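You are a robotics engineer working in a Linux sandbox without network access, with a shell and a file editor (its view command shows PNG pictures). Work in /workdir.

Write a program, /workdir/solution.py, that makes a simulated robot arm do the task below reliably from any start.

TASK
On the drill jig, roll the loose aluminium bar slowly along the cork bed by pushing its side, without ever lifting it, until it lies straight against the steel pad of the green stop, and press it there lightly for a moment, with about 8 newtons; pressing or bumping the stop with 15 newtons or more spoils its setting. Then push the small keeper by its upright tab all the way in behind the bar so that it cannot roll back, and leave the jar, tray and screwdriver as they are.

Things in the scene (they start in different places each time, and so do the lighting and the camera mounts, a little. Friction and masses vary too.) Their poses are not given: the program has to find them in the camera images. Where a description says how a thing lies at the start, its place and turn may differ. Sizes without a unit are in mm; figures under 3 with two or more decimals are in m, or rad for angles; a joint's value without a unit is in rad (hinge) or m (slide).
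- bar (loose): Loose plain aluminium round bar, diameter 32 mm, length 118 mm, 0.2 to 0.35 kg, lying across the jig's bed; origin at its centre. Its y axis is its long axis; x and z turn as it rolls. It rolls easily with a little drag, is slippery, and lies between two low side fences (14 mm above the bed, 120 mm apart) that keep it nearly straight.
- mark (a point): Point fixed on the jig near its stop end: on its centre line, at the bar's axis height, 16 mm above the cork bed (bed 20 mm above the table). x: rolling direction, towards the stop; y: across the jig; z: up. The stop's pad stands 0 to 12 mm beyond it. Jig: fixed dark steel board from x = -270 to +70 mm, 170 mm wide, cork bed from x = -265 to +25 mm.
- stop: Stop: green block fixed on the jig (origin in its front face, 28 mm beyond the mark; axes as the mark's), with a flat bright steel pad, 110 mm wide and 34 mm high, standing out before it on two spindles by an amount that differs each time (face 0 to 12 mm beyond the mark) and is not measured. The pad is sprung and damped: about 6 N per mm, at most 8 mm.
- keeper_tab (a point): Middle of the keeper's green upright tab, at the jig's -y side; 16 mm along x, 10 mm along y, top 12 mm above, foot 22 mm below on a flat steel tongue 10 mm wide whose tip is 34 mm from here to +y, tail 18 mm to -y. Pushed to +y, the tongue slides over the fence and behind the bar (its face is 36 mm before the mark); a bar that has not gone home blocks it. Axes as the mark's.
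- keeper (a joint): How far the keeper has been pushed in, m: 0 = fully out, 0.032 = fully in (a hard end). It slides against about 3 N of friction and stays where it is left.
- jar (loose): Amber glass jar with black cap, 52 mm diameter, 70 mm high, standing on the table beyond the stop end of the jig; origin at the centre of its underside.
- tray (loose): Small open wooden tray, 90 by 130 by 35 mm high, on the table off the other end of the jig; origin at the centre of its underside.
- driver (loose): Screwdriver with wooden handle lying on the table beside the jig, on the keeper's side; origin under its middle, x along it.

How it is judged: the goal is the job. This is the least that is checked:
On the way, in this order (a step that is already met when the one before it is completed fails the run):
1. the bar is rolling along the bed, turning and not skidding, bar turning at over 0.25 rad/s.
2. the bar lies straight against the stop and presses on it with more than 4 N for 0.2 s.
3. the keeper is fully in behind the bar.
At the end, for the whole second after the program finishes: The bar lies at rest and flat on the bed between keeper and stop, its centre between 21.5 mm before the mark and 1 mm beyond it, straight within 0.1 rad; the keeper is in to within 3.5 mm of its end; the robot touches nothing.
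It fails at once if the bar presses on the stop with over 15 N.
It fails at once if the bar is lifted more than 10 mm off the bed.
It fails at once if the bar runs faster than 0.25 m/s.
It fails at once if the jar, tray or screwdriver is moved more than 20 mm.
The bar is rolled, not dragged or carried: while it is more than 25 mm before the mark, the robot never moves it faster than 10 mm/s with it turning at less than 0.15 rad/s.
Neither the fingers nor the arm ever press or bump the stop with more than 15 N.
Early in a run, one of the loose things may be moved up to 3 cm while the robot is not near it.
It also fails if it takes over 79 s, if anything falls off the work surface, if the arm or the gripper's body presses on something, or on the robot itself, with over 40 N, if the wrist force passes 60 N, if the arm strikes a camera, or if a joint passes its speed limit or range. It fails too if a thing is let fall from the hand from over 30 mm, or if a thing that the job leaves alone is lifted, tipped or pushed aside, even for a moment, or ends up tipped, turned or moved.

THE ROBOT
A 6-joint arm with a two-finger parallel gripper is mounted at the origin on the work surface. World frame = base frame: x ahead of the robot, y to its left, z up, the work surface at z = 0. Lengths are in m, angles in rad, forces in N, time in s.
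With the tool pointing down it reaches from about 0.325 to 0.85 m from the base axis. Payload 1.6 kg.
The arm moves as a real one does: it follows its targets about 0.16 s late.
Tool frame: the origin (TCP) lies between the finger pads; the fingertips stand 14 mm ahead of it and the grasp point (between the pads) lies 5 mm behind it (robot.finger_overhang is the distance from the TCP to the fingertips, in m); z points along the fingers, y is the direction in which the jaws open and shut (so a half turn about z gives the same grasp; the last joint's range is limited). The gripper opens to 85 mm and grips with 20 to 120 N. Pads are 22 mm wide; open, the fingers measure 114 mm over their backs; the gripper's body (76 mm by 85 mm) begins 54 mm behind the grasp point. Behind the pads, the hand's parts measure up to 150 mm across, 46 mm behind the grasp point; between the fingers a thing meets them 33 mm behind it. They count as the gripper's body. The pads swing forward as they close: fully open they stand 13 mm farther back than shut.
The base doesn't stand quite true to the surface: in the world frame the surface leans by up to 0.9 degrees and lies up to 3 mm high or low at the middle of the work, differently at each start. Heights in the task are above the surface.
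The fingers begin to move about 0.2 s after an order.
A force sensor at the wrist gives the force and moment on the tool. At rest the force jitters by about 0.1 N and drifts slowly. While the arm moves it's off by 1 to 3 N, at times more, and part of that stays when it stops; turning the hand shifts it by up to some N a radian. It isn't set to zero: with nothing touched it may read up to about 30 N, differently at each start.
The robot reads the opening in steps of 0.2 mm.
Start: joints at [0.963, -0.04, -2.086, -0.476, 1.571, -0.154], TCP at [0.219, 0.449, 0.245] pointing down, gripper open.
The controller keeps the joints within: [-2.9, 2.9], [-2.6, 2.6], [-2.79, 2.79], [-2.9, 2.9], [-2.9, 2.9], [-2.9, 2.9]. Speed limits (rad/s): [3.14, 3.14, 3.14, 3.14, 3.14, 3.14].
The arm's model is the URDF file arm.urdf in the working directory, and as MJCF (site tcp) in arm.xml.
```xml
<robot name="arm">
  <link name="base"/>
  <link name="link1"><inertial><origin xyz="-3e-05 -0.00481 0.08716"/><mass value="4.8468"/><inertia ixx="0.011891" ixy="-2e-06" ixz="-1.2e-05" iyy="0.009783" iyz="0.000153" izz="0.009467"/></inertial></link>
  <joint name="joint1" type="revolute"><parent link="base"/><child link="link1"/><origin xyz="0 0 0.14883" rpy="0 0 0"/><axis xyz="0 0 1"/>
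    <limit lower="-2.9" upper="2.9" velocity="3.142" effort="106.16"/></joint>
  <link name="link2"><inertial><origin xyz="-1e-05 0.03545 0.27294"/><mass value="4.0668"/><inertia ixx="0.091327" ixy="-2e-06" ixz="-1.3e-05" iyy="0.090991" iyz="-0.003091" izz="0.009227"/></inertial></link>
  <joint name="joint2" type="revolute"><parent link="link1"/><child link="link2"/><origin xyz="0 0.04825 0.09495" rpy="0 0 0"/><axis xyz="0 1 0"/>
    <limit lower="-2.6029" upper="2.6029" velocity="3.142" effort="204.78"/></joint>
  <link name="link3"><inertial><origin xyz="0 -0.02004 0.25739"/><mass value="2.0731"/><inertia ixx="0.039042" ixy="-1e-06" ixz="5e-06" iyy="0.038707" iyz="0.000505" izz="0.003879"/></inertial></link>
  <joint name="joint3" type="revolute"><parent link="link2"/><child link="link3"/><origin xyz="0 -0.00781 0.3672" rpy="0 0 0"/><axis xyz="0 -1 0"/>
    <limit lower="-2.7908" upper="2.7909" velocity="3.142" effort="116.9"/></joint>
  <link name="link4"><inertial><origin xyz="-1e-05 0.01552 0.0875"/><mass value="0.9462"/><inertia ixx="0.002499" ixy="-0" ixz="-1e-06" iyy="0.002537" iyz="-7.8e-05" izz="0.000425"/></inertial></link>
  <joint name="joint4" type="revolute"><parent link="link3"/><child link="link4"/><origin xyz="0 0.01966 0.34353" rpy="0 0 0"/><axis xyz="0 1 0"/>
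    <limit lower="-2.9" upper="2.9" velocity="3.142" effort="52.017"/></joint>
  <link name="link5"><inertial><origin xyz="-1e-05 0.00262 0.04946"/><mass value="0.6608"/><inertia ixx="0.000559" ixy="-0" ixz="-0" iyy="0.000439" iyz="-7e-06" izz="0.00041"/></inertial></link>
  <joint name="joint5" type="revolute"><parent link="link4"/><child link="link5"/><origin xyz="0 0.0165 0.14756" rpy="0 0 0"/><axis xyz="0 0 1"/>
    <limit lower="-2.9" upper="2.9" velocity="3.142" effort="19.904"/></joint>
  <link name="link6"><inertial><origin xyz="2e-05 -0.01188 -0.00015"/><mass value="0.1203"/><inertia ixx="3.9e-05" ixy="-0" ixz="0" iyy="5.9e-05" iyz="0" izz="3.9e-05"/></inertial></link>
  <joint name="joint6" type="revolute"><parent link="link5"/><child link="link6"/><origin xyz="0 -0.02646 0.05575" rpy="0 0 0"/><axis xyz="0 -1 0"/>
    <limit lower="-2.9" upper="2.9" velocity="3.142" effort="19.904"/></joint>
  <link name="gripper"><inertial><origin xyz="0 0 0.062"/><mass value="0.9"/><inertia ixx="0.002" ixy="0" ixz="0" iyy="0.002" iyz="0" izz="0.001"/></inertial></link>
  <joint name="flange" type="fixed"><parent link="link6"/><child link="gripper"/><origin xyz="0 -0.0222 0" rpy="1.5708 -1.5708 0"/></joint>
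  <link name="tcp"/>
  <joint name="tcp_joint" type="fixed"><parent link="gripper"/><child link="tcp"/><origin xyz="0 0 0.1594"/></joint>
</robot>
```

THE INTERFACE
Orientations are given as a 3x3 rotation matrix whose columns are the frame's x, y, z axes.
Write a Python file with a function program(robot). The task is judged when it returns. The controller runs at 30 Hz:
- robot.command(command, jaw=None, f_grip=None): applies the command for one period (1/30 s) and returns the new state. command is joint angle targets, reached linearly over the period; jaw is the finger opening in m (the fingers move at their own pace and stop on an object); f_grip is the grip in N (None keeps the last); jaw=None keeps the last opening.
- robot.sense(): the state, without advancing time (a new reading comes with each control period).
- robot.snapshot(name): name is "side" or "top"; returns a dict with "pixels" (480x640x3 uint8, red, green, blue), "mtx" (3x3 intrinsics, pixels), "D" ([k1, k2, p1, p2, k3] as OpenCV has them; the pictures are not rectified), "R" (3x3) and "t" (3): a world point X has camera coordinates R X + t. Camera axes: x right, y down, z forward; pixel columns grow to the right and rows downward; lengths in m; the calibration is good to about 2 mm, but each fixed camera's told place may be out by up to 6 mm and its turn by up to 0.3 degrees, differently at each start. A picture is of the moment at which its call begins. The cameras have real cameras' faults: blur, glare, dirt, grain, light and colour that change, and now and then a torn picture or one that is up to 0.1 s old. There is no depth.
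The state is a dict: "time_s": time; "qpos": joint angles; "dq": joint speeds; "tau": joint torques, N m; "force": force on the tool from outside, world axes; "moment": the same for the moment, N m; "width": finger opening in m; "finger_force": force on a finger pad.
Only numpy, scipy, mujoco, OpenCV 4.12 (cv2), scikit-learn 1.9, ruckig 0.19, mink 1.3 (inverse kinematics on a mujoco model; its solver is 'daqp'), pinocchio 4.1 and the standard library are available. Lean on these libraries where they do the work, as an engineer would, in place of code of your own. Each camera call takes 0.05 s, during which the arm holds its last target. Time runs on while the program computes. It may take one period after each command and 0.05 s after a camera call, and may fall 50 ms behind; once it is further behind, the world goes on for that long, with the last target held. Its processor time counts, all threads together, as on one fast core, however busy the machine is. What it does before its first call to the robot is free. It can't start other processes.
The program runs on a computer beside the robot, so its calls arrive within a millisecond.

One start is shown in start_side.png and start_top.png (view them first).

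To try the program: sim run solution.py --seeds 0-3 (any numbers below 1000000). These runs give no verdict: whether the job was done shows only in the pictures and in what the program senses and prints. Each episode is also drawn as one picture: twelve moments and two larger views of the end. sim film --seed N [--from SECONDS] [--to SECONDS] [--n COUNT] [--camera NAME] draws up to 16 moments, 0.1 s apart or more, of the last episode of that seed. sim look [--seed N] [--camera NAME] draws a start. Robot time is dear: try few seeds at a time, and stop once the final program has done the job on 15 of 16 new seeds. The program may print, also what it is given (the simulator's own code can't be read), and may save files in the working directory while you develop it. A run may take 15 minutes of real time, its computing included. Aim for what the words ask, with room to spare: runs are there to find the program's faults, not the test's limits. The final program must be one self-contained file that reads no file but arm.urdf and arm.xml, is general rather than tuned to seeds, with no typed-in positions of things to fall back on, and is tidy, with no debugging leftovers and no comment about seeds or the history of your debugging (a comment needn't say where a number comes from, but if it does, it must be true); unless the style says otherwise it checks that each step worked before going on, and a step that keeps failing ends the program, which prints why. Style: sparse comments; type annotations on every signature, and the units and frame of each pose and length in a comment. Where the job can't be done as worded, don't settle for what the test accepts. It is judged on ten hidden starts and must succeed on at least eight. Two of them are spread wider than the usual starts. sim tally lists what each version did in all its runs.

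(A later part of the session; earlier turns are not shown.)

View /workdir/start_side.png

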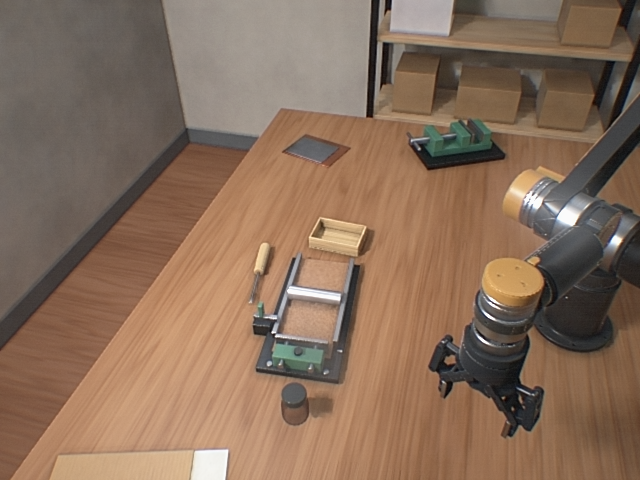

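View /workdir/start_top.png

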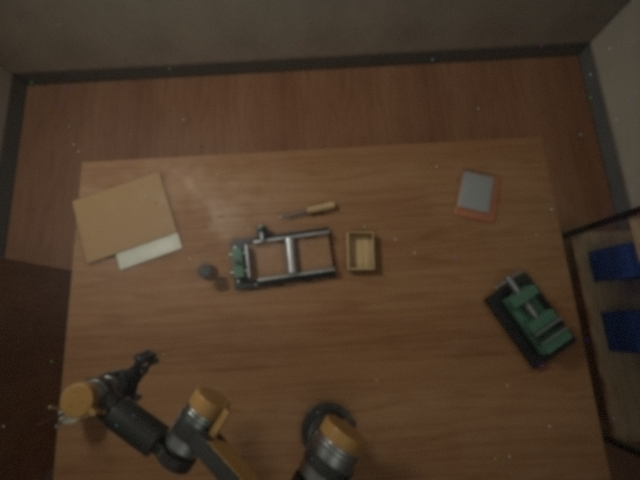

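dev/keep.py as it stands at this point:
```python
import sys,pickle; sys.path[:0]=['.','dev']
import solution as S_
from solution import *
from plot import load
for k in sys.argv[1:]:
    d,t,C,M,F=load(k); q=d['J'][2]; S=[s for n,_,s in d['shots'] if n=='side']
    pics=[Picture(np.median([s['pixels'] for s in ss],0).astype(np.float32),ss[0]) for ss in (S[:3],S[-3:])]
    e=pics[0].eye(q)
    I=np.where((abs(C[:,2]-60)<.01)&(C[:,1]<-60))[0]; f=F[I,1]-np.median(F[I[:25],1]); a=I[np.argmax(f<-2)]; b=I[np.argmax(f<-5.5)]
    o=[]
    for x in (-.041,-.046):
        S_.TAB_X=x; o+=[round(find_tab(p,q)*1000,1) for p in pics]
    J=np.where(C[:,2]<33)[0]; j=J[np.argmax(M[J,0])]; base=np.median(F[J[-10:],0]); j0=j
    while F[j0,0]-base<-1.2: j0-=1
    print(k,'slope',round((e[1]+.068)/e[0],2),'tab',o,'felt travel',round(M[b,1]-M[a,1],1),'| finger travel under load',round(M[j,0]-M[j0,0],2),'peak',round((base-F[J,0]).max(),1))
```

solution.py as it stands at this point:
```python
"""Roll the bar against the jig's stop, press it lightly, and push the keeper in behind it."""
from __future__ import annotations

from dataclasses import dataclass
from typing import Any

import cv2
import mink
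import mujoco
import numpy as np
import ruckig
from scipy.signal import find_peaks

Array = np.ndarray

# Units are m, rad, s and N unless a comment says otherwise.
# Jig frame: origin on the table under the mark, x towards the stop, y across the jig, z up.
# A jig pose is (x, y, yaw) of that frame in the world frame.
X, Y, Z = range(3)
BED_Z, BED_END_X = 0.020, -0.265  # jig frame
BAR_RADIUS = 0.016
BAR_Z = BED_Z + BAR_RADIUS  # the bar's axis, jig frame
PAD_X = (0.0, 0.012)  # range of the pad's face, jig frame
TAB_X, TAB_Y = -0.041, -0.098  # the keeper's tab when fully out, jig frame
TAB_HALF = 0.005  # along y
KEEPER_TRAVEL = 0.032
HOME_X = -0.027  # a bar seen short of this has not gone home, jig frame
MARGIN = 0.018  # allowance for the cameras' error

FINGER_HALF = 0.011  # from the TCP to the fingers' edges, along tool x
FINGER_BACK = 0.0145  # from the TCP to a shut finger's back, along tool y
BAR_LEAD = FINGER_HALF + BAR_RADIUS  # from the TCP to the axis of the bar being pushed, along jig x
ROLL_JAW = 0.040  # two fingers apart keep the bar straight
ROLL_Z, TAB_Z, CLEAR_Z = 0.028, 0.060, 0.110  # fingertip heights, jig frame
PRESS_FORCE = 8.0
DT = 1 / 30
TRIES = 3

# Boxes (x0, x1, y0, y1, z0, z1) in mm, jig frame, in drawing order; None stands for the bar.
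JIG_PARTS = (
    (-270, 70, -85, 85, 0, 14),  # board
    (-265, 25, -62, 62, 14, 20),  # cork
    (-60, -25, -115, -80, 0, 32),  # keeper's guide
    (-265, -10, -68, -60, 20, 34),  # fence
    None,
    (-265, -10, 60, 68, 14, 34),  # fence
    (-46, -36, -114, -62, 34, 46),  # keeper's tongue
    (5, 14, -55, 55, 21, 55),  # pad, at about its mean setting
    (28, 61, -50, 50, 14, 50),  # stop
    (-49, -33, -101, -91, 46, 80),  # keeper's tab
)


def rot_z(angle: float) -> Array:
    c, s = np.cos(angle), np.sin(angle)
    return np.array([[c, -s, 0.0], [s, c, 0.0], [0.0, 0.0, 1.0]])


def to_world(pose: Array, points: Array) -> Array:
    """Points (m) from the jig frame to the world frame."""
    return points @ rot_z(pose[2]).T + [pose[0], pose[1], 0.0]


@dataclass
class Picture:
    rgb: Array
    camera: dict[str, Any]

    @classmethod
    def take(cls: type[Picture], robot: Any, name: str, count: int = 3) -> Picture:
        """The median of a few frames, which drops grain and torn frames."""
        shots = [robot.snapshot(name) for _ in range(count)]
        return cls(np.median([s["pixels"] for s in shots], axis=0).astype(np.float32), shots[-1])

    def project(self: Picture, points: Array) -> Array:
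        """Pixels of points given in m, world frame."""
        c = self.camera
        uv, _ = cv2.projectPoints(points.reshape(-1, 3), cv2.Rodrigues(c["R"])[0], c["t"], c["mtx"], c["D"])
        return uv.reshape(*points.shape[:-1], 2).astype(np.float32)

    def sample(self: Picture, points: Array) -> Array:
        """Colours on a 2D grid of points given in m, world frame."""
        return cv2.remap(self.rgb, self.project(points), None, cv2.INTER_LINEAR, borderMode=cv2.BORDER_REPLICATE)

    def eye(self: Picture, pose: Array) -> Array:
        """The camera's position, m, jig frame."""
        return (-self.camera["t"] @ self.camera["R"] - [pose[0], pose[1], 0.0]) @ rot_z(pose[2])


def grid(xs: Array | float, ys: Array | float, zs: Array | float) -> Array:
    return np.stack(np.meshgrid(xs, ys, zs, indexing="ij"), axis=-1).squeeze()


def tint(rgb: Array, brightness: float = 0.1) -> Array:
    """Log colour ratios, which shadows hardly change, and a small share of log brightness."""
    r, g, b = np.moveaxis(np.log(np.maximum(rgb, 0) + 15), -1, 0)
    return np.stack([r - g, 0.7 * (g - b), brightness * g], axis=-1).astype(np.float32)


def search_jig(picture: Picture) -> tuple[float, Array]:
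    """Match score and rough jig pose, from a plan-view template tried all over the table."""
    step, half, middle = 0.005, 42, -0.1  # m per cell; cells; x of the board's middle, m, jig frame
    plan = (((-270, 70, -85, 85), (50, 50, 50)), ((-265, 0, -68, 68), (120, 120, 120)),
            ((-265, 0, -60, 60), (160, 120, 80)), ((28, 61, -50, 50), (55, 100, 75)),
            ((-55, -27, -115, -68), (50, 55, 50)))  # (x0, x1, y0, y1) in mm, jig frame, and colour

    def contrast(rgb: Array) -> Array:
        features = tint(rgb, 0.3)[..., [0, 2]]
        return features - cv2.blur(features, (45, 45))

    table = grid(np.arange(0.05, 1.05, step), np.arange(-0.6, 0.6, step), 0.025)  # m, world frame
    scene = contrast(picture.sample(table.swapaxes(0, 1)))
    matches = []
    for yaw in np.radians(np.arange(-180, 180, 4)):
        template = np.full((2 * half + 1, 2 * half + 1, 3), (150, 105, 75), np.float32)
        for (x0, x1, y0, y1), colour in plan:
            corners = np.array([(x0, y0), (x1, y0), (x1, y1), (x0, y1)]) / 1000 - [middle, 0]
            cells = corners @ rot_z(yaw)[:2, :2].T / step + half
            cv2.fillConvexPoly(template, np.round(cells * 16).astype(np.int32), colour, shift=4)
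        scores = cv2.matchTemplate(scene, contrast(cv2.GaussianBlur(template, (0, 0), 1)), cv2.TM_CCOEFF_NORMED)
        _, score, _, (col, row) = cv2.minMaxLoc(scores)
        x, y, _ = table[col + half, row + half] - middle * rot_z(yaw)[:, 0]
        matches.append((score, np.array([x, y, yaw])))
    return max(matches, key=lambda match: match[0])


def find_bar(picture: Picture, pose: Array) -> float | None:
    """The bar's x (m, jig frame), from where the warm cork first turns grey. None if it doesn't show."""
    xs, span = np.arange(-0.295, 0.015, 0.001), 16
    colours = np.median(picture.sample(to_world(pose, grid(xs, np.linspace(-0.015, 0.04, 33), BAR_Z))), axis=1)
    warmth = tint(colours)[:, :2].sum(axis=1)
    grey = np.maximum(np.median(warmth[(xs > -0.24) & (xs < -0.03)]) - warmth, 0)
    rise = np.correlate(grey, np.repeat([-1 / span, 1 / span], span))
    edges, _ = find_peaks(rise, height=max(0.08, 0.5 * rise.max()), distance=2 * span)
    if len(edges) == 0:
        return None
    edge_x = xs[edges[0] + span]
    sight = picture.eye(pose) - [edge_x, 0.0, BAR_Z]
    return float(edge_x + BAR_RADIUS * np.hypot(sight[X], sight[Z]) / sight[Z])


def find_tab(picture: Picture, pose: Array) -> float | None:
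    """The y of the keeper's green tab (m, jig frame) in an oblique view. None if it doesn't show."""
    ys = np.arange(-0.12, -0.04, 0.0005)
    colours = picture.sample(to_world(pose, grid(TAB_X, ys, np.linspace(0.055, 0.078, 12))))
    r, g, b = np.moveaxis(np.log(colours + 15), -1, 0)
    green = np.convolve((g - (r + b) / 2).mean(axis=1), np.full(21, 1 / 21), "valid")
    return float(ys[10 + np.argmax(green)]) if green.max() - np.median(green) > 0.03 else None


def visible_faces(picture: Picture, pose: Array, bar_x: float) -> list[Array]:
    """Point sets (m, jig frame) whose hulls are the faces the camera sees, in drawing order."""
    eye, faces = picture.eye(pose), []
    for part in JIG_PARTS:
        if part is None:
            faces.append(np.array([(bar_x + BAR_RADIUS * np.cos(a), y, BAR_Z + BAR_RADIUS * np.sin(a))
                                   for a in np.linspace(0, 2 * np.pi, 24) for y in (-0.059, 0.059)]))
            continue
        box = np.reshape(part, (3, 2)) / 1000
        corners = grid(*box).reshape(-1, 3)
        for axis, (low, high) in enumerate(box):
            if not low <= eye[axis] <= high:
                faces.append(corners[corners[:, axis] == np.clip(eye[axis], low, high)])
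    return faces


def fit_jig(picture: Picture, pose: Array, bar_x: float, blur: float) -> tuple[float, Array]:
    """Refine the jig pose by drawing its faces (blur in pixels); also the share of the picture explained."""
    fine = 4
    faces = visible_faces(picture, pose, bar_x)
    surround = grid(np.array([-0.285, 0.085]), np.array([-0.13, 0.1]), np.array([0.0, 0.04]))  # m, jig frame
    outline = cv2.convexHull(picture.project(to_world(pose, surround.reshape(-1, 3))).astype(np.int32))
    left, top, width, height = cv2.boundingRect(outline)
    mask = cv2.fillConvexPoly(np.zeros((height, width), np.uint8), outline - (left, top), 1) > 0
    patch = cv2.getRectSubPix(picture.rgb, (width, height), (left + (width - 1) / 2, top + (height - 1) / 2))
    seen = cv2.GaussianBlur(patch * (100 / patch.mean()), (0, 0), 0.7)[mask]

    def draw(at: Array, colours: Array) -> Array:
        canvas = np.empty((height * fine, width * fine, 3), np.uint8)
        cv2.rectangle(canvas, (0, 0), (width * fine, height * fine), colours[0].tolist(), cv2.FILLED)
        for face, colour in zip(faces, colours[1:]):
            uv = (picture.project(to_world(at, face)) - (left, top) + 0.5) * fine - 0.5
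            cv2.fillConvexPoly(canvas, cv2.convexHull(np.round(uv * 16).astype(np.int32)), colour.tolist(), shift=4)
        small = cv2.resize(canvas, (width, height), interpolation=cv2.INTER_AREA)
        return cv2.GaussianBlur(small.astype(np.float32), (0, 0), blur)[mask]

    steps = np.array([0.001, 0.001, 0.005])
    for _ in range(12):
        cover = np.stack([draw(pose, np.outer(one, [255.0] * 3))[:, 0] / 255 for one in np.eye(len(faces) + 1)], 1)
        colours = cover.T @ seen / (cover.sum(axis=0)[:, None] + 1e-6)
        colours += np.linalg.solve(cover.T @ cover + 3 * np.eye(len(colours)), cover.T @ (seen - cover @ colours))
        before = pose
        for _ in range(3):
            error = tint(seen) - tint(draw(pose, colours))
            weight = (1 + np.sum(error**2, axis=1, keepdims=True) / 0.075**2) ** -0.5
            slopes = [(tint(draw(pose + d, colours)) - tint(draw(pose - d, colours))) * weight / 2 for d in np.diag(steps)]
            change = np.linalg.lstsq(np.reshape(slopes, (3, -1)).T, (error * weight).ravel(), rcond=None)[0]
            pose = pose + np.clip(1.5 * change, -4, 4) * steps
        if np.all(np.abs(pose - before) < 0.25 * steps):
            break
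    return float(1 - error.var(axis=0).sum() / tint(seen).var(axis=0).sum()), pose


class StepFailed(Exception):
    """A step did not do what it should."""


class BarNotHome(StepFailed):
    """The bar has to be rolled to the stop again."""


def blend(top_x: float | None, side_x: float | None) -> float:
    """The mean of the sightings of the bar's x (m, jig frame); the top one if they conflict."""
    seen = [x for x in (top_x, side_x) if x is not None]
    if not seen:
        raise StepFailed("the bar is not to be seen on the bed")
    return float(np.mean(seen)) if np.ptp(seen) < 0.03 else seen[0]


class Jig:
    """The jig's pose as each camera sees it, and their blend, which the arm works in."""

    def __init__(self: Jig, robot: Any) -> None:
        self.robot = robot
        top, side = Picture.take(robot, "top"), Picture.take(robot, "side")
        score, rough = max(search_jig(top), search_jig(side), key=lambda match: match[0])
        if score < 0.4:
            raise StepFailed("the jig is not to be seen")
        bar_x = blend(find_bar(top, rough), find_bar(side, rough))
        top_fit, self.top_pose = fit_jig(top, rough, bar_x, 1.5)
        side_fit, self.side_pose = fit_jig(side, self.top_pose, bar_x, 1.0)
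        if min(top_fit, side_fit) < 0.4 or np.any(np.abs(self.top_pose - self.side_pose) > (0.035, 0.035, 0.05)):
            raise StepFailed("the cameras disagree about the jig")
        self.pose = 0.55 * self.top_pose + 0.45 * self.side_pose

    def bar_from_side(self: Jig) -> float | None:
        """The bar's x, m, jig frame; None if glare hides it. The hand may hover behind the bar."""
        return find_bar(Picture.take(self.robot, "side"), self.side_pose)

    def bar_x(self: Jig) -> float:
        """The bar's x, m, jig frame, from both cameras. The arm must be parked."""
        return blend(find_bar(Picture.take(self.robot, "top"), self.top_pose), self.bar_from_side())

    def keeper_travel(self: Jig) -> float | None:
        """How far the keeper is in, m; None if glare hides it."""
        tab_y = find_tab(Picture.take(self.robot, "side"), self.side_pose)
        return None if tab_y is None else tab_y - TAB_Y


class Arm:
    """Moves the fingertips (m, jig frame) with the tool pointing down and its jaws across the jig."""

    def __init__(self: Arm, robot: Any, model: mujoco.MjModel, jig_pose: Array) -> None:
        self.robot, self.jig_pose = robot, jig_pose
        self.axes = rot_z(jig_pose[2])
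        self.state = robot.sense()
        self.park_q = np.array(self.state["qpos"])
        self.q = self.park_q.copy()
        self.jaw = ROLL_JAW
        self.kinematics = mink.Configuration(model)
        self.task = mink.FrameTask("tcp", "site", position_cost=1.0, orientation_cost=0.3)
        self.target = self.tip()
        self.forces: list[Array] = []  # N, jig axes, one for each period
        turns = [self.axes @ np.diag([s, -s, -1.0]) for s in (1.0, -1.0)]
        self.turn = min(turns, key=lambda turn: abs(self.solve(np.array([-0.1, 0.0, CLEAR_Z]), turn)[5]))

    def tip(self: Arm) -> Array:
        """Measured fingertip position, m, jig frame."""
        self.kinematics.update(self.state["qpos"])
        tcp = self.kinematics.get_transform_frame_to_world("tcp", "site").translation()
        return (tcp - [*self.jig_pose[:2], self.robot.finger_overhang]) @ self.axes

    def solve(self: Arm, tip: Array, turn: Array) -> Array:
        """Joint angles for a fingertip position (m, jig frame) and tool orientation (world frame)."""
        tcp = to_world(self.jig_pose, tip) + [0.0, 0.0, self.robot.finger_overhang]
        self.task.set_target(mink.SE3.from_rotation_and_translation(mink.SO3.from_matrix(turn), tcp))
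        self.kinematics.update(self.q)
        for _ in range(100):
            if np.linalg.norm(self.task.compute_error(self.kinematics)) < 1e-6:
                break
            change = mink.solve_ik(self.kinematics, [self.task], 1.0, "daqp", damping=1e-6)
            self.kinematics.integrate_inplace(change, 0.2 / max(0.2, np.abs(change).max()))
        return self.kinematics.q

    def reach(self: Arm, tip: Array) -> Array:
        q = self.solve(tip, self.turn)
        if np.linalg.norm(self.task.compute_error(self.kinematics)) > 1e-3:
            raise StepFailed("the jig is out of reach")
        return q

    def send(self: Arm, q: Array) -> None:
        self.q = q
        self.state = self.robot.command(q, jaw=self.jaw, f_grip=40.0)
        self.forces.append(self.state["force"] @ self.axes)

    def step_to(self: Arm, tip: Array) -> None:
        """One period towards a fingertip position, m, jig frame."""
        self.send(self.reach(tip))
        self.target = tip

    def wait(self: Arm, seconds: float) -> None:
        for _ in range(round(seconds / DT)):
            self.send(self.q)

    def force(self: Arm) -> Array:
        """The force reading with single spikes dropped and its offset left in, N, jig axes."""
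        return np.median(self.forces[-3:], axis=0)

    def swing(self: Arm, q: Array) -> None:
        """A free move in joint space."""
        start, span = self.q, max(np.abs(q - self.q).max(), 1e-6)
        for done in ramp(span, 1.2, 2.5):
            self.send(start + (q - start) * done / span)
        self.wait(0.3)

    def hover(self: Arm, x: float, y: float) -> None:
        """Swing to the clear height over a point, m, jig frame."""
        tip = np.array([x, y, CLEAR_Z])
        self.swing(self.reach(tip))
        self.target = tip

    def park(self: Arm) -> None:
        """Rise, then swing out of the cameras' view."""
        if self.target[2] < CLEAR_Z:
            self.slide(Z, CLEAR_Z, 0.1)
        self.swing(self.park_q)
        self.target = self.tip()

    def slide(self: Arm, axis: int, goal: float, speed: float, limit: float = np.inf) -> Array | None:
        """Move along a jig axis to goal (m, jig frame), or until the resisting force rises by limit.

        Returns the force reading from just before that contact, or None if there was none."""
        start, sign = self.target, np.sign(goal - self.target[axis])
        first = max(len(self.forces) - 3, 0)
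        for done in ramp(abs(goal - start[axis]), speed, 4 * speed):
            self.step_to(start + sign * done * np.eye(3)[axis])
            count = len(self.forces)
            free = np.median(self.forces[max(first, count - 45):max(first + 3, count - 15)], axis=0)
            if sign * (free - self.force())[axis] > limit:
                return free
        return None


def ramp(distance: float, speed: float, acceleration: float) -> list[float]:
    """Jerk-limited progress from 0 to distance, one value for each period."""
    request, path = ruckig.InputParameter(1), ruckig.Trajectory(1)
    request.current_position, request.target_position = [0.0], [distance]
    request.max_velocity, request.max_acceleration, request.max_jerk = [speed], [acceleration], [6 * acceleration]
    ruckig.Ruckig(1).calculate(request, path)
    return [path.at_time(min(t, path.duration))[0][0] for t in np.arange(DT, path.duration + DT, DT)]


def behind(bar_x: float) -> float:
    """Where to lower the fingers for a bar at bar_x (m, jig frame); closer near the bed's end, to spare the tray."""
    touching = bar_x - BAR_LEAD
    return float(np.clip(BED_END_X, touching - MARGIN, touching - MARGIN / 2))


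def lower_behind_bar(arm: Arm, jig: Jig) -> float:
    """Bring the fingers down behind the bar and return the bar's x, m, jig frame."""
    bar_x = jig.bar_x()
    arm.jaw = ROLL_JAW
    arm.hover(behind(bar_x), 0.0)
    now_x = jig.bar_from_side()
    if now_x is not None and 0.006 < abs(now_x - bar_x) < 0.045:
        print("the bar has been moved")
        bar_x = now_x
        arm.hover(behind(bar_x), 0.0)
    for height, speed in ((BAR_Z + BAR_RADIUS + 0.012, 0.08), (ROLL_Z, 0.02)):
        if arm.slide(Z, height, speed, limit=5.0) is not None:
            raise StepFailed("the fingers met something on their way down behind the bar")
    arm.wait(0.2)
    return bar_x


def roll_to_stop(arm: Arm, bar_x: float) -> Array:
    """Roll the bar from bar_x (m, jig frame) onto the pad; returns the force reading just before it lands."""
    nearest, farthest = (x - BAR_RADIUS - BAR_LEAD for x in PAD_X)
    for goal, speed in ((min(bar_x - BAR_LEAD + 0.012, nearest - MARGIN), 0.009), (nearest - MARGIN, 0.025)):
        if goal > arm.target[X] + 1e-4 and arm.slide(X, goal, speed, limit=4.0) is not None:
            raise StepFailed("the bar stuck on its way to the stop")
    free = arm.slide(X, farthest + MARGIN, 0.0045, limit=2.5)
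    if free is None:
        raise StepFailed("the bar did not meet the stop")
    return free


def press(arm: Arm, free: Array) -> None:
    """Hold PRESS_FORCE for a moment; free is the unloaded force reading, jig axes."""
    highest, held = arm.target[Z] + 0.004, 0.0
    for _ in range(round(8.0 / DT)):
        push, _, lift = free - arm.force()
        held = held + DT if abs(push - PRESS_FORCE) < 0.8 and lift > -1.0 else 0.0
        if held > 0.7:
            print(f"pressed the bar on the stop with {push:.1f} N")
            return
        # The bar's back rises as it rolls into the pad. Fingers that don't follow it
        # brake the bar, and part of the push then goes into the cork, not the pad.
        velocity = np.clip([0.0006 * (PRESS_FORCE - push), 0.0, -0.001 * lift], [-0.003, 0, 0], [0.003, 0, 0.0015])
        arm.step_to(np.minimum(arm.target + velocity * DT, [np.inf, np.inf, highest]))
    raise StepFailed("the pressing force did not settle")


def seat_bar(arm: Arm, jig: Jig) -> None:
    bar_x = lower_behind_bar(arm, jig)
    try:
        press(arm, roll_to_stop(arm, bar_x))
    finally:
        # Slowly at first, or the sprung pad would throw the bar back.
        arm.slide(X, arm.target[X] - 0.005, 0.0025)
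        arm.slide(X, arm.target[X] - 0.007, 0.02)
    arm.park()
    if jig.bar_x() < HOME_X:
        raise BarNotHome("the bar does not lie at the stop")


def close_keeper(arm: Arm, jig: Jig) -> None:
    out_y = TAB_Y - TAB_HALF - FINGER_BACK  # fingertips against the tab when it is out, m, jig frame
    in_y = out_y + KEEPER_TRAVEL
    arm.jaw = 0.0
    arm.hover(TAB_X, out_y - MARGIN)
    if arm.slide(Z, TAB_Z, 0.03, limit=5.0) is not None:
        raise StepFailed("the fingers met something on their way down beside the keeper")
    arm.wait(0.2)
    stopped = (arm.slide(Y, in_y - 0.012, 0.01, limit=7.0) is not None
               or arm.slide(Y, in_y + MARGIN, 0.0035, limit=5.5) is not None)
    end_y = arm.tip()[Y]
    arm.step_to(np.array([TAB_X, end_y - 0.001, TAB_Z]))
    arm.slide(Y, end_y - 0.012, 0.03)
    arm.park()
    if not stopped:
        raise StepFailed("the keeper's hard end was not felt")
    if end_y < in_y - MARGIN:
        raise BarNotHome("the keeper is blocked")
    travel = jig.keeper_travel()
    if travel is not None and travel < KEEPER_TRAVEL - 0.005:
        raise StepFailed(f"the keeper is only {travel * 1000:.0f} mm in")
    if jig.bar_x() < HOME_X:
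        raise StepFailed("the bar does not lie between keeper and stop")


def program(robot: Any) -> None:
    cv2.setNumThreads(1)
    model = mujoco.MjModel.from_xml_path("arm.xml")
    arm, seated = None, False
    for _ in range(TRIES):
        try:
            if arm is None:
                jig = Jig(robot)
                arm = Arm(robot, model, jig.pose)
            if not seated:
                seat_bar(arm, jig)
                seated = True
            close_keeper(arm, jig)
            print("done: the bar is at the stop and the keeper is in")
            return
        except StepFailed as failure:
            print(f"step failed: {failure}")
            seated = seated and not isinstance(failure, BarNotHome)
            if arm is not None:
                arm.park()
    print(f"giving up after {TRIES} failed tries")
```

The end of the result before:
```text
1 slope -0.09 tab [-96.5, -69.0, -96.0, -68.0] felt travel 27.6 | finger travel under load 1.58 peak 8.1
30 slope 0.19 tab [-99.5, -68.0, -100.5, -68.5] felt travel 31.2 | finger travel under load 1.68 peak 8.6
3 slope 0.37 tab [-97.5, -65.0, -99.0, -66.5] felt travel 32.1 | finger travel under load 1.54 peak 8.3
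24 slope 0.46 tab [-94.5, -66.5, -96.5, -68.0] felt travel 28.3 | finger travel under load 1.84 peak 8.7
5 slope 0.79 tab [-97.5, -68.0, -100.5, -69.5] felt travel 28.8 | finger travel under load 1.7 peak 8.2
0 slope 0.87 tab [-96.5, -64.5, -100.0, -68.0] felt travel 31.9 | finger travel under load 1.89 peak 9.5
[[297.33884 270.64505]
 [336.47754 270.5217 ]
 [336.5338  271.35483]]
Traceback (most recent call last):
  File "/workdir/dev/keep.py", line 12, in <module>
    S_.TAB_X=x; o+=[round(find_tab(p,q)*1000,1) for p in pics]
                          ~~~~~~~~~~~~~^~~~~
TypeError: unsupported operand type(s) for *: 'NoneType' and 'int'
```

```bash
cd /workdir; python - <<'E'
s=open('solution.py').read()
def rep(a,b):
    global s
    assert a in s,a
    s=s.replace(a,b)
rep('''    r, g, b = np.moveaxis(np.log(colours + 15), -1, 0)
    green = np.convolve((g - (r + b) / 2).mean(axis=1), np.full(21, 1 / 21), "valid")
    return float(ys[10 + np.argmax(green)]) if green.max() - np.median(green) > 0.03 else None
''','''    green = uniform_filter1d(np.maximum(-tint(colours)[..., 0], 0).mean(axis=1), 21)
    return float(ys[np.argmax(green)]) if green.max() - np.median(green) > 0.03 else None
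''')
rep("from scipy.signal","from scipy.ndimage import uniform_filter1d\nfrom scipy.signal")
rep("TAB_X, TAB_Y = -0.041, -0.098","TAB_X, TAB_Y = -0.043, -0.099")
rep('''    bar_x = jig.bar_x()
    arm.jaw''','''    before_x = jig.bar_from_side()
    bar_x = jig.bar_x()
    arm.jaw''')
rep("if now_x is not None and 0.006 < abs(now_x - bar_x) < 0.045:","if now_x is not None and before_x is not None and 0.004 < abs(now_x - before_x) < 0.045:")
rep('''    for height, speed in ((BAR_Z + BAR_RADIUS + 0.012, 0.08), (ROLL_Z, 0.02)):
        if arm.slide(Z, height, speed, limit=5.0) is not None:
            raise StepFailed("the fingers met something on their way down behind the bar")
    arm.wait(0.2)
''','''    arm.lower(BAR_Z + BAR_RADIUS, ROLL_Z, "behind the bar")
''')
rep('''    if arm.slide(Z, TAB_Z, 0.03, limit=5.0) is not None:
        raise StepFailed("the fingers met something on their way down beside the keeper")
    arm.wait(0.2)
''','''    arm.lower(TAB_TOP, TAB_Z, "beside the keeper")
''')
rep("TAB_HALF = 0.005  # along y","TAB_HALF, TAB_TOP = 0.005, 0.080  # its half thickness along y, and its top, jig frame")
rep('''                return free
        return None
''','''                return free
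        return None

    def recoil(self: Arm, axis: int, distance: float) -> None:
        """Unload a contact at once: aim at distance (m) along a jig axis from where the fingertips are."""
        tip = self.target.copy()
        tip[axis] = self.tip()[axis] + distance
        self.step_to(tip)

    def lower(self: Arm, obstacle_z: float, goal_z: float, place: str) -> None:
        """Descend to goal_z, feeling the way from just above obstacle_z (both m, jig frame)."""
        for height, speed, limit in ((obstacle_z + 0.008, 0.08, 8.0), (goal_z, 0.014, 4.0)):
            if self.slide(Z, height, speed, limit) is not None:
                self.recoil(Z, 0.002)
                raise StepFailed(f"the fingers met something on their way down {place}")
        self.wait(0.2)
''')
rep("    arm.step_to(np.array([TAB_X, end_y - 0.001, TAB_Z]))\n","    arm.recoil(Y, -0.001)\n")
rep("TRIES = 3\n","TRIES = 3\nLAST_TRY_TIME = 58.0  # a try begun later could not end in time\n")
rep('''                arm.park()
    print(f"giving up after {TRIES} failed tries")''','''                arm.park()
        if robot.sense()["time_s"] > LAST_TRY_TIME:
            print("giving up: no time is left for another try")
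            return
    print(f"giving up after {TRIES} failed tries")''')
open('solution.py','w').write(s)
E
sed -i 's/(-.041,-.046)/(-.043,)/' dev/keep.py; python dev/keep.py 0 1 3 5 24 30 31 32 33 34 35 | sort -k3 -n
python - <<'E'
import sys,pickle; sys.path[:0]=['.','dev']
from solution import *
P=pickle.load(open('data/P.pk','rb'))
print([round(find_tab(Picture(p.rgb,p.camera),q)*1000,1) for (f,n),(p,q) in P.items() if n=='side'])
# best false match with the jig painted out
o=[]
for (f,n),(p,q) in list(P.items())[:16]:
    p=Picture(p.rgb.copy(),p.camera); h=cv2.convexHull(p.project(to_world(q,grid(np.array([-.29,.09]),np.array([-.13,.1]),np.array([0,.06])).reshape(-1,3))).astype(np.int32))
    m=cv2.fillConvexPoly(np.zeros((480,640),np.uint8),h,1); p.rgb=cv2.inpaint(p.rgb.astype(np.uint8),m,5,cv2.INPAINT_TELEA).astype(np.float32); o.append(round(search_jig(p)[0],2))
print(o)
E
```

```text
1 slope -0.09 tab [-78.5, -72.0] felt travel 27.6 | finger travel under load 1.58 peak 8.1
35 slope 0.04 tab [-97.0, -70.0] felt travel 28.1 | finger travel under load 1.82 peak 8.8
34 slope 0.13 tab [-100.5, -69.0] felt travel 31.5 | finger travel under load 1.78 peak 8.6
30 slope 0.19 tab [-100.0, -66.5] felt travel 31.2 | finger travel under load 1.68 peak 8.6
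3 slope 0.37 tab [-99.0, -65.5] felt travel 32.1 | finger travel under load 1.54 peak 8.3
24 slope 0.46 tab [-95.5, -66.0] felt travel 28.3 | finger travel under load 1.84 peak 8.7
33 slope 0.47 tab [-98.5, -69.0] felt travel 29.6 | finger travel under load 1.36 peak 8.4
31 slope 0.53 tab [-95.0, -68.5] felt travel 26.7 | finger travel under load 1.66 peak 8.1
32 slope 0.68 tab [-97.5, -69.0] felt travel 28.5 | finger travel under load 1.61 peak 8.0
5 slope 0.79 tab [-100.0, -71.5] felt travel 28.8 | finger travel under load 1.7 peak 8.2
0 slope 0.87 tab [-97.5, -66.5] felt travel 31.9 | finger travel under load 1.89 peak 9.5
[-97.5, -78.0, -98.0, -99.5, -97.0, -100.0, -98.0, -99.5, -95.5, -97.0, -96.5, -98.5, -99.5, -95.5, -100.0, -99.5, -95.5, -99.5, -95.0, -96.5]
[0.37, 0.48, 0.41, 0.49, 0.34, 0.44, 0.35, 0.46, 0.33, 0.44, 0.36, 0.36, 0.31, 0.35, 0.34, 0.42]
```

```bash
cd /workdir; python - <<'E'
s=open('solution.py').read()
def rep(a,b):
    global s
    assert a in s,a
    s=s.replace(a,b)
rep('''    green = uniform_filter1d(np.maximum(-tint(colours)[..., 0], 0).mean(axis=1), 21)
''','''    r, g, b = np.moveaxis(np.log(colours + 15), -1, 0)
    green = uniform_filter1d(np.maximum(g - np.maximum(r, b), 0).mean(axis=1), 21)
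''')
rep("-0.043, -0.099","-0.043, -0.100")
rep("score < 0.4","score < 0.5")
rep("KEEPER_TRAVEL - 0.005","KEEPER_TRAVEL - 0.006")
open('solution.py','w').write(s)
E
python dev/keep.py 0 1 3 5 24 30 31 32 33 34 35 | sort -k3 -n
python - <<'E'
import sys,pickle; sys.path[:0]=['.','dev']
from solution import *
P=pickle.load(open('data/P.pk','rb'))
print([round(find_tab(Picture(p.rgb,p.camera),q)*1000,1) for (f,n),(p,q) in P.items() if n=='side'])
E
cat solution.py; awk 'length>120' solution.py
```

```text
1 slope -0.09 tab [-94.5, -70.0] felt travel 27.6 | finger travel under load 1.58 peak 8.1
35 slope 0.04 tab [-97.0, -71.5] felt travel 28.1 | finger travel under load 1.82 peak 8.8
34 slope 0.13 tab [-100.5, -70.0] felt travel 31.5 | finger travel under load 1.78 peak 8.6
30 slope 0.19 tab [-100.0, -67.0] felt travel 31.2 | finger travel under load 1.68 peak 8.6
3 slope 0.37 tab [-99.0, -65.5] felt travel 32.1 | finger travel under load 1.54 peak 8.3
24 slope 0.46 tab [-95.5, -66.0] felt travel 28.3 | finger travel under load 1.84 peak 8.7
33 slope 0.47 tab [-98.5, -69.5] felt travel 29.6 | finger travel under load 1.36 peak 8.4
31 slope 0.53 tab [-93.5, -67.5] felt travel 26.7 | finger travel under load 1.66 peak 8.1
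32 slope 0.68 tab [-97.5, -69.0] felt travel 28.5 | finger travel under load 1.61 peak 8.0
5 slope 0.79 tab [-99.5, -71.5] felt travel 28.8 | finger travel under load 1.7 peak 8.2
0 slope 0.87 tab [-97.5, -66.0] felt travel 31.9 | finger travel under load 1.89 peak 9.5
[-97.5, -94.5, -98.0, -99.5, -97.0, -99.5, -98.0, -99.0, -95.5, -97.0, -96.5, -98.5, -98.5, -95.5, -100.0, -99.5, -95.5, -99.5, -95.0, -96.5]
"""Roll the bar against the jig's stop, press it lightly, and push the keeper in behind it."""
from __future__ import annotations

from dataclasses import dataclass
from typing import Any

import cv2
import mink
import mujoco
import numpy as np
import ruckig
from scipy.ndimage import uniform_filter1d
from scipy.signal import find_peaks

Array = np.ndarray

# Units are m, rad, s and N unless a comment says otherwise.
# Jig frame: origin on the table under the mark, x towards the stop, y across the jig, z up.
# A jig pose is (x, y, yaw) of that frame in the world frame.
X, Y, Z = range(3)
BED_Z, BED_END_X = 0.020, -0.265  # jig frame
BAR_RADIUS = 0.016
BAR_Z = BED_Z + BAR_RADIUS  # the bar's axis, jig frame
PAD_X = (0.0, 0.012)  # range of the pad's face, jig frame
TAB_X, TAB_Y = -0.043, -0.100  # the keeper's tab when fully out, jig frame
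TAB_HALF, TAB_TOP = 0.005, 0.080  # its half thickness along y, and its top, jig frame
KEEPER_TRAVEL = 0.032
HOME_X = -0.027  # a bar seen short of this has not gone home, jig frame
MARGIN = 0.018  # allowance for the cameras' error

FINGER_HALF = 0.011  # from the TCP to the fingers' edges, along tool x
FINGER_BACK = 0.0145  # from the TCP to a shut finger's back, along tool y
BAR_LEAD = FINGER_HALF + BAR_RADIUS  # from the TCP to the axis of the bar being pushed, along jig x
ROLL_JAW = 0.040  # two fingers apart keep the bar straight
ROLL_Z, TAB_Z, CLEAR_Z = 0.028, 0.060, 0.110  # fingertip heights, jig frame
PRESS_FORCE = 8.0
DT = 1 / 30
TRIES = 3
LAST_TRY_TIME = 58.0  # a try begun later could not end in time

# Boxes (x0, x1, y0, y1, z0, z1) in mm, jig frame, in drawing order; None stands for the bar.
JIG_PARTS = (
    (-270, 70, -85, 85, 0, 14),  # board
    (-265, 25, -62, 62, 14, 20),  # cork
    (-60, -25, -115, -80, 0, 32),  # keeper's guide
    (-265, -10, -68, -60, 20, 34),  # fence
    None,
    (-265, -10, 60, 68, 14, 34),  # fence
    (-46, -36, -114, -62, 34, 46),  # keeper's tongue
    (5, 14, -55, 55, 21, 55),  # pad, at about its mean setting
    (28, 61, -50, 50, 14, 50),  # stop
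    (-49, -33, -101, -91, 46, 80),  # keeper's tab
)


def rot_z(angle: float) -> Array:
    c, s = np.cos(angle), np.sin(angle)
    return np.array([[c, -s, 0.0], [s, c, 0.0], [0.0, 0.0, 1.0]])


def to_world(pose: Array, points: Array) -> Array:
    """Points (m) from the jig frame to the world frame."""
    return points @ rot_z(pose[2]).T + [pose[0], pose[1], 0.0]


@dataclass
class Picture:
    rgb: Array
    camera: dict[str, Any]

    @classmethod
    def take(cls: type[Picture], robot: Any, name: str, count: int = 3) -> Picture:
        """The median of a few frames, which drops grain and torn frames."""
        shots = [robot.snapshot(name) for _ in range(count)]
        return cls(np.median([s["pixels"] for s in shots], axis=0).astype(np.float32), shots[-1])

    def project(self: Picture, points: Array) -> Array:
        """Pixels of points given in m, world frame."""
        c = self.camera
        uv, _ = cv2.projectPoints(points.reshape(-1, 3), cv2.Rodrigues(c["R"])[0], c["t"], c["mtx"], c["D"])
        return uv.reshape(*points.shape[:-1], 2).astype(np.float32)

    def sample(self: Picture, points: Array) -> Array:
        """Colours on a 2D grid of points given in m, world frame."""
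        return cv2.remap(self.rgb, self.project(points), None, cv2.INTER_LINEAR, borderMode=cv2.BORDER_REPLICATE)

    def eye(self: Picture, pose: Array) -> Array:
        """The camera's position, m, jig frame."""
        return (-self.camera["t"] @ self.camera["R"] - [pose[0], pose[1], 0.0]) @ rot_z(pose[2])


def grid(xs: Array | float, ys: Array | float, zs: Array | float) -> Array:
    return np.stack(np.meshgrid(xs, ys, zs, indexing="ij"), axis=-1).squeeze()


def tint(rgb: Array, brightness: float = 0.1) -> Array:
    """Log colour ratios, which shadows hardly change, and a small share of log brightness."""
    r, g, b = np.moveaxis(np.log(np.maximum(rgb, 0) + 15), -1, 0)
    return np.stack([r - g, 0.7 * (g - b), brightness * g], axis=-1).astype(np.float32)


def search_jig(picture: Picture) -> tuple[float, Array]:
    """Match score and rough jig pose, from a plan-view template tried all over the table."""
    step, half, middle = 0.005, 42, -0.1  # m per cell; cells; x of the board's middle, m, jig frame
    plan = (((-270, 70, -85, 85), (50, 50, 50)), ((-265, 0, -68, 68), (120, 120, 120)),
            ((-265, 0, -60, 60), (160, 120, 80)), ((28, 61, -50, 50), (55, 100, 75)),
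            ((-55, -27, -115, -68), (50, 55, 50)))  # (x0, x1, y0, y1) in mm, jig frame, and colour

    def contrast(rgb: Array) -> Array:
        features = tint(rgb, 0.3)[..., [0, 2]]
        return features - cv2.blur(features, (45, 45))

    table = grid(np.arange(0.05, 1.05, step), np.arange(-0.6, 0.6, step), 0.025)  # m, world frame
    scene = contrast(picture.sample(table.swapaxes(0, 1)))
    matches = []
    for yaw in np.radians(np.arange(-180, 180, 4)):
        template = np.full((2 * half + 1, 2 * half + 1, 3), (150, 105, 75), np.float32)
        for (x0, x1, y0, y1), colour in plan:
            corners = np.array([(x0, y0), (x1, y0), (x1, y1), (x0, y1)]) / 1000 - [middle, 0]
            cells = corners @ rot_z(yaw)[:2, :2].T / step + half
            cv2.fillConvexPoly(template, np.round(cells * 16).astype(np.int32), colour, shift=4)
        scores = cv2.matchTemplate(scene, contrast(cv2.GaussianBlur(template, (0, 0), 1)), cv2.TM_CCOEFF_NORMED)
        _, score, _, (col, row) = cv2.minMaxLoc(scores)
        x, y, _ = table[col + half, row + half] - middle * rot_z(yaw)[:, 0]
        matches.append((score, np.array([x, y, yaw])))
    return max(matches, key=lambda match: match[0])


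def find_bar(picture: Picture, pose: Array) -> float | None:
    """The bar's x (m, jig frame), from where the warm cork first turns grey. None if it doesn't show."""
    xs, span = np.arange(-0.295, 0.015, 0.001), 16
    colours = np.median(picture.sample(to_world(pose, grid(xs, np.linspace(-0.015, 0.04, 33), BAR_Z))), axis=1)
    warmth = tint(colours)[:, :2].sum(axis=1)
    grey = np.maximum(np.median(warmth[(xs > -0.24) & (xs < -0.03)]) - warmth, 0)
    rise = np.correlate(grey, np.repeat([-1 / span, 1 / span], span))
    edges, _ = find_peaks(rise, height=max(0.08, 0.5 * rise.max()), distance=2 * span)
    if len(edges) == 0:
        return None
    edge_x = xs[edges[0] + span]
    sight = picture.eye(pose) - [edge_x, 0.0, BAR_Z]
    return float(edge_x + BAR_RADIUS * np.hypot(sight[X], sight[Z]) / sight[Z])


def find_tab(picture: Picture, pose: Array) -> float | None:
    """The y of the keeper's green tab (m, jig frame) in an oblique view. None if it doesn't show."""
    ys = np.arange(-0.12, -0.04, 0.0005)
    colours = picture.sample(to_world(pose, grid(TAB_X, ys, np.linspace(0.055, 0.078, 12))))
    r, g, b = np.moveaxis(np.log(colours + 15), -1, 0)
    green = uniform_filter1d(np.maximum(g - np.maximum(r, b), 0).mean(axis=1), 21)
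    return float(ys[np.argmax(green)]) if green.max() - np.median(green) > 0.03 else None


def visible_faces(picture: Picture, pose: Array, bar_x: float) -> list[Array]:
    """Point sets (m, jig frame) whose hulls are the faces the camera sees, in drawing order."""
    eye, faces = picture.eye(pose), []
    for part in JIG_PARTS:
        if part is None:
            faces.append(np.array([(bar_x + BAR_RADIUS * np.cos(a), y, BAR_Z + BAR_RADIUS * np.sin(a))
                                   for a in np.linspace(0, 2 * np.pi, 24) for y in (-0.059, 0.059)]))
            continue
        box = np.reshape(part, (3, 2)) / 1000
        corners = grid(*box).reshape(-1, 3)
        for axis, (low, high) in enumerate(box):
            if not low <= eye[axis] <= high:
                faces.append(corners[corners[:, axis] == np.clip(eye[axis], low, high)])
    return faces


def fit_jig(picture: Picture, pose: Array, bar_x: float, blur: float) -> tuple[float, Array]:
    """Refine the jig pose by drawing its faces (blur in pixels); also the share of the picture explained."""
    fine = 4
    faces = visible_faces(picture, pose, bar_x)
    surround = grid(np.array([-0.285, 0.085]), np.array([-0.13, 0.1]), np.array([0.0, 0.04]))  # m, jig frame
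    outline = cv2.convexHull(picture.project(to_world(pose, surround.reshape(-1, 3))).astype(np.int32))
    left, top, width, height = cv2.boundingRect(outline)
    mask = cv2.fillConvexPoly(np.zeros((height, width), np.uint8), outline - (left, top), 1) > 0
    patch = cv2.getRectSubPix(picture.rgb, (width, height), (left + (width - 1) / 2, top + (height - 1) / 2))
    seen = cv2.GaussianBlur(patch * (100 / patch.mean()), (0, 0), 0.7)[mask]

    def draw(at: Array, colours: Array) -> Array:
        canvas = np.empty((height * fine, width * fine, 3), np.uint8)
        cv2.rectangle(canvas, (0, 0), (width * fine, height * fine), colours[0].tolist(), cv2.FILLED)
        for face, colour in zip(faces, colours[1:]):
            uv = (picture.project(to_world(at, face)) - (left, top) + 0.5) * fine - 0.5
            cv2.fillConvexPoly(canvas, cv2.convexHull(np.round(uv * 16).astype(np.int32)), colour.tolist(), shift=4)
        small = cv2.resize(canvas, (width, height), interpolation=cv2.INTER_AREA)
        return cv2.GaussianBlur(small.astype(np.float32), (0, 0), blur)[mask]

    steps = np.array([0.001, 0.001, 0.005])
    for _ in range(12):
        cover = np.stack([draw(pose, np.outer(one, [255.0] * 3))[:, 0] / 255 for one in np.eye(len(faces) + 1)], 1)
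        colours = cover.T @ seen / (cover.sum(axis=0)[:, None] + 1e-6)
        colours += np.linalg.solve(cover.T @ cover + 3 * np.eye(len(colours)), cover.T @ (seen - cover @ colours))
        before = pose
        for _ in range(3):
            error = tint(seen) - tint(draw(pose, colours))
            weight = (1 + np.sum(error**2, axis=1, keepdims=True) / 0.075**2) ** -0.5
            slopes = [(tint(draw(pose + d, colours)) - tint(draw(pose - d, colours))) * weight / 2 for d in np.diag(steps)]
            change = np.linalg.lstsq(np.reshape(slopes, (3, -1)).T, (error * weight).ravel(), rcond=None)[0]
            pose = pose + np.clip(1.5 * change, -4, 4) * steps
        if np.all(np.abs(pose - before) < 0.25 * steps):
            break
    return float(1 - error.var(axis=0).sum() / tint(seen).var(axis=0).sum()), pose


class StepFailed(Exception):
    """A step did not do what it should."""


class BarNotHome(StepFailed):
    """The bar has to be rolled to the stop again."""


def blend(top_x: float | None, side_x: float | None) -> float:
    """The mean of the sightings of the bar's x (m, jig frame); the top one if they conflict."""
    seen = [x for x in (top_x, side_x) if x is not None]
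    if not seen:
        raise StepFailed("the bar is not to be seen on the bed")
    return float(np.mean(seen)) if np.ptp(seen) < 0.03 else seen[0]


class Jig:
    """The jig's pose as each camera sees it, and their blend, which the arm works in."""

    def __init__(self: Jig, robot: Any) -> None:
        self.robot = robot
        top, side = Picture.take(robot, "top"), Picture.take(robot, "side")
        score, rough = max(search_jig(top), search_jig(side), key=lambda match: match[0])
        if score < 0.5:
            raise StepFailed("the jig is not to be seen")
        bar_x = blend(find_bar(top, rough), find_bar(side, rough))
        top_fit, self.top_pose = fit_jig(top, rough, bar_x, 1.5)
        side_fit, self.side_pose = fit_jig(side, self.top_pose, bar_x, 1.0)
        if min(top_fit, side_fit) < 0.4 or np.any(np.abs(self.top_pose - self.side_pose) > (0.035, 0.035, 0.05)):
            raise StepFailed("the cameras disagree about the jig")
        self.pose = 0.55 * self.top_pose + 0.45 * self.side_pose

    def bar_from_side(self: Jig) -> float | None:
        """The bar's x, m, jig frame; None if glare hides it. The hand may hover behind the bar."""
        return find_bar(Picture.take(self.robot, "side"), self.side_pose)

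    def bar_x(self: Jig) -> float:
        """The bar's x, m, jig frame, from both cameras. The arm must be parked."""
        return blend(find_bar(Picture.take(self.robot, "top"), self.top_pose), self.bar_from_side())

    def keeper_travel(self: Jig) -> float | None:
        """How far the keeper is in, m; None if glare hides it."""
        tab_y = find_tab(Picture.take(self.robot, "side"), self.side_pose)
        return None if tab_y is None else tab_y - TAB_Y


class Arm:
    """Moves the fingertips (m, jig frame) with the tool pointing down and its jaws across the jig."""

    def __init__(self: Arm, robot: Any, model: mujoco.MjModel, jig_pose: Array) -> None:
        self.robot, self.jig_pose = robot, jig_pose
        self.axes = rot_z(jig_pose[2])
        self.state = robot.sense()
        self.park_q = np.array(self.state["qpos"])
        self.q = self.park_q.copy()
        self.jaw = ROLL_JAW
        self.kinematics = mink.Configuration(model)
        self.task = mink.FrameTask("tcp", "site", position_cost=1.0, orientation_cost=0.3)
        self.target = self.tip()
        self.forces: list[Array] = []  # N, jig axes, one for each period
        turns = [self.axes @ np.diag([s, -s, -1.0]) for s in (1.0, -1.0)]
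        self.turn = min(turns, key=lambda turn: abs(self.solve(np.array([-0.1, 0.0, CLEAR_Z]), turn)[5]))

    def tip(self: Arm) -> Array:
        """Measured fingertip position, m, jig frame."""
        self.kinematics.update(self.state["qpos"])
        tcp = self.kinematics.get_transform_frame_to_world("tcp", "site").translation()
        return (tcp - [*self.jig_pose[:2], self.robot.finger_overhang]) @ self.axes

    def solve(self: Arm, tip: Array, turn: Array) -> Array:
        """Joint angles for a fingertip position (m, jig frame) and tool orientation (world frame)."""
        tcp = to_world(self.jig_pose, tip) + [0.0, 0.0, self.robot.finger_overhang]
        self.task.set_target(mink.SE3.from_rotation_and_translation(mink.SO3.from_matrix(turn), tcp))
        self.kinematics.update(self.q)
        for _ in range(100):
            if np.linalg.norm(self.task.compute_error(self.kinematics)) < 1e-6:
                break
            change = mink.solve_ik(self.kinematics, [self.task], 1.0, "daqp", damping=1e-6)
            self.kinematics.integrate_inplace(change, 0.2 / max(0.2, np.abs(change).max()))
        return self.kinematics.q

    def reach(self: Arm, tip: Array) -> Array:
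        q = self.solve(tip, self.turn)
        if np.linalg.norm(self.task.compute_error(self.kinematics)) > 1e-3:
            raise StepFailed("the jig is out of reach")
        return q

    def send(self: Arm, q: Array) -> None:
        self.q = q
        self.state = self.robot.command(q, jaw=self.jaw, f_grip=40.0)
        self.forces.append(self.state["force"] @ self.axes)

    def step_to(self: Arm, tip: Array) -> None:
        """One period towards a fingertip position, m, jig frame."""
        self.send(self.reach(tip))
        self.target = tip

    def wait(self: Arm, seconds: float) -> None:
        for _ in range(round(seconds / DT)):
            self.send(self.q)

    def force(self: Arm) -> Array:
        """The force reading with single spikes dropped and its offset left in, N, jig axes."""
        return np.median(self.forces[-3:], axis=0)

    def swing(self: Arm, q: Array) -> None:
        """A free move in joint space."""
        start, span = self.q, max(np.abs(q - self.q).max(), 1e-6)
        for done in ramp(span, 1.2, 2.5):
            self.send(start + (q - start) * done / span)
        self.wait(0.3)

    def hover(self: Arm, x: float, y: float) -> None:
        """Swing to the clear height over a point, m, jig frame."""
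        tip = np.array([x, y, CLEAR_Z])
        self.swing(self.reach(tip))
        self.target = tip

    def park(self: Arm) -> None:
        """Rise, then swing out of the cameras' view."""
        if self.target[2] < CLEAR_Z:
            self.slide(Z, CLEAR_Z, 0.1)
        self.swing(self.park_q)
        self.target = self.tip()

    def slide(self: Arm, axis: int, goal: float, speed: float, limit: float = np.inf) -> Array | None:
        """Move along a jig axis to goal (m, jig frame), or until the resisting force rises by limit.

        Returns the force reading from just before that contact, or None if there was none."""
        start, sign = self.target, np.sign(goal - self.target[axis])
        first = max(len(self.forces) - 3, 0)
        for done in ramp(abs(goal - start[axis]), speed, 4 * speed):
            self.step_to(start + sign * done * np.eye(3)[axis])
            count = len(self.forces)
            free = np.median(self.forces[max(first, count - 45):max(first + 3, count - 15)], axis=0)
            if sign * (free - self.force())[axis] > limit:
                return free
        return None

    def recoil(self: Arm, axis: int, distance: float) -> None:
        """Unload a contact at once: aim at distance (m) along a jig axis from where the fingertips are."""
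        tip = self.target.copy()
        tip[axis] = self.tip()[axis] + distance
        self.step_to(tip)

    def lower(self: Arm, obstacle_z: float, goal_z: float, place: str) -> None:
        """Descend to goal_z, feeling the way from just above obstacle_z (both m, jig frame)."""
        for height, speed, limit in ((obstacle_z + 0.008, 0.08, 8.0), (goal_z, 0.014, 4.0)):
            if self.slide(Z, height, speed, limit) is not None:
                self.recoil(Z, 0.002)
                raise StepFailed(f"the fingers met something on their way down {place}")
        self.wait(0.2)


def ramp(distance: float, speed: float, acceleration: float) -> list[float]:
    """Jerk-limited progress from 0 to distance, one value for each period."""
    request, path = ruckig.InputParameter(1), ruckig.Trajectory(1)
    request.current_position, request.target_position = [0.0], [distance]
    request.max_velocity, request.max_acceleration, request.max_jerk = [speed], [acceleration], [6 * acceleration]
    ruckig.Ruckig(1).calculate(request, path)
    return [path.at_time(min(t, path.duration))[0][0] for t in np.arange(DT, path.duration + DT, DT)]


def behind(bar_x: float) -> float:
    """Where to lower the fingers for a bar at bar_x (m, jig frame); closer near the bed's end, to spare the tray."""
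    touching = bar_x - BAR_LEAD
    return float(np.clip(BED_END_X, touching - MARGIN, touching - MARGIN / 2))


def lower_behind_bar(arm: Arm, jig: Jig) -> float:
    """Bring the fingers down behind the bar and return the bar's x, m, jig frame."""
    before_x = jig.bar_from_side()
    bar_x = jig.bar_x()
    arm.jaw = ROLL_JAW
    arm.hover(behind(bar_x), 0.0)
    now_x = jig.bar_from_side()
    if now_x is not None and before_x is not None and 0.004 < abs(now_x - before_x) < 0.045:
        print("the bar has been moved")
        bar_x = now_x
        arm.hover(behind(bar_x), 0.0)
    arm.lower(BAR_Z + BAR_RADIUS, ROLL_Z, "behind the bar")
    return bar_x


def roll_to_stop(arm: Arm, bar_x: float) -> Array:
    """Roll the bar from bar_x (m, jig frame) onto the pad; returns the force reading just before it lands."""
    nearest, farthest = (x - BAR_RADIUS - BAR_LEAD for x in PAD_X)
    for goal, speed in ((min(bar_x - BAR_LEAD + 0.012, nearest - MARGIN), 0.009), (nearest - MARGIN, 0.025)):
        if goal > arm.target[X] + 1e-4 and arm.slide(X, goal, speed, limit=4.0) is not None:
            raise StepFailed("the bar stuck on its way to the stop")
    free = arm.slide(X, farthest + MARGIN, 0.0045, limit=2.5)
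    if free is None:
        raise StepFailed("the bar did not meet the stop")
    return free


def press(arm: Arm, free: Array) -> None:
    """Hold PRESS_FORCE for a moment; free is the unloaded force reading, jig axes."""
    highest, held = arm.target[Z] + 0.004, 0.0
    for _ in range(round(8.0 / DT)):
        push, _, lift = free - arm.force()
        held = held + DT if abs(push - PRESS_FORCE) < 0.8 and lift > -1.0 else 0.0
        if held > 0.7:
            print(f"pressed the bar on the stop with {push:.1f} N")
            return
        # The bar's back rises as it rolls into the pad. Fingers that don't follow it
        # brake the bar, and part of the push then goes into the cork, not the pad.
        velocity = np.clip([0.0006 * (PRESS_FORCE - push), 0.0, -0.001 * lift], [-0.003, 0, 0], [0.003, 0, 0.0015])
        arm.step_to(np.minimum(arm.target + velocity * DT, [np.inf, np.inf, highest]))
    raise StepFailed("the pressing force did not settle")


def seat_bar(arm: Arm, jig: Jig) -> None:
    bar_x = lower_behind_bar(arm, jig)
    try:
        press(arm, roll_to_stop(arm, bar_x))
    finally:
        # Slowly at first, or the sprung pad would throw the bar back.
        arm.slide(X, arm.target[X] - 0.005, 0.0025)
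        arm.slide(X, arm.target[X] - 0.007, 0.02)
    arm.park()
    if jig.bar_x() < HOME_X:
        raise BarNotHome("the bar does not lie at the stop")


def close_keeper(arm: Arm, jig: Jig) -> None:
    out_y = TAB_Y - TAB_HALF - FINGER_BACK  # fingertips against the tab when it is out, m, jig frame
    in_y = out_y + KEEPER_TRAVEL
    arm.jaw = 0.0
    arm.hover(TAB_X, out_y - MARGIN)
    arm.lower(TAB_TOP, TAB_Z, "beside the keeper")
    stopped = (arm.slide(Y, in_y - 0.012, 0.01, limit=7.0) is not None
               or arm.slide(Y, in_y + MARGIN, 0.0035, limit=5.5) is not None)
    end_y = arm.tip()[Y]
    arm.recoil(Y, -0.001)
    arm.slide(Y, end_y - 0.012, 0.03)
    arm.park()
    if not stopped:
        raise StepFailed("the keeper's hard end was not felt")
    if end_y < in_y - MARGIN:
        raise BarNotHome("the keeper is blocked")
    travel = jig.keeper_travel()
    if travel is not None and travel < KEEPER_TRAVEL - 0.006:
        raise StepFailed(f"the keeper is only {travel * 1000:.0f} mm in")
    if jig.bar_x() < HOME_X:
        raise StepFailed("the bar does not lie between keeper and stop")


def program(robot: Any) -> None:
    cv2.setNumThreads(1)
    model = mujoco.MjModel.from_xml_path("arm.xml")
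    arm, seated = None, False
    for _ in range(TRIES):
        try:
            if arm is None:
                jig = Jig(robot)
                arm = Arm(robot, model, jig.pose)
            if not seated:
                seat_bar(arm, jig)
                seated = True
            close_keeper(arm, jig)
            print("done: the bar is at the stop and the keeper is in")
            return
        except StepFailed as failure:
            print(f"step failed: {failure}")
            seated = seated and not isinstance(failure, BarNotHome)
            if arm is not None:
                arm.park()
        if robot.sense()["time_s"] > LAST_TRY_TIME:
            print("giving up: no time is left for another try")
            return
    print(f"giving up after {TRIES} failed tries")
            slopes = [(tint(draw(pose + d, colours)) - tint(draw(pose - d, colours))) * weight / 2 for d in np.diag(steps)]
```

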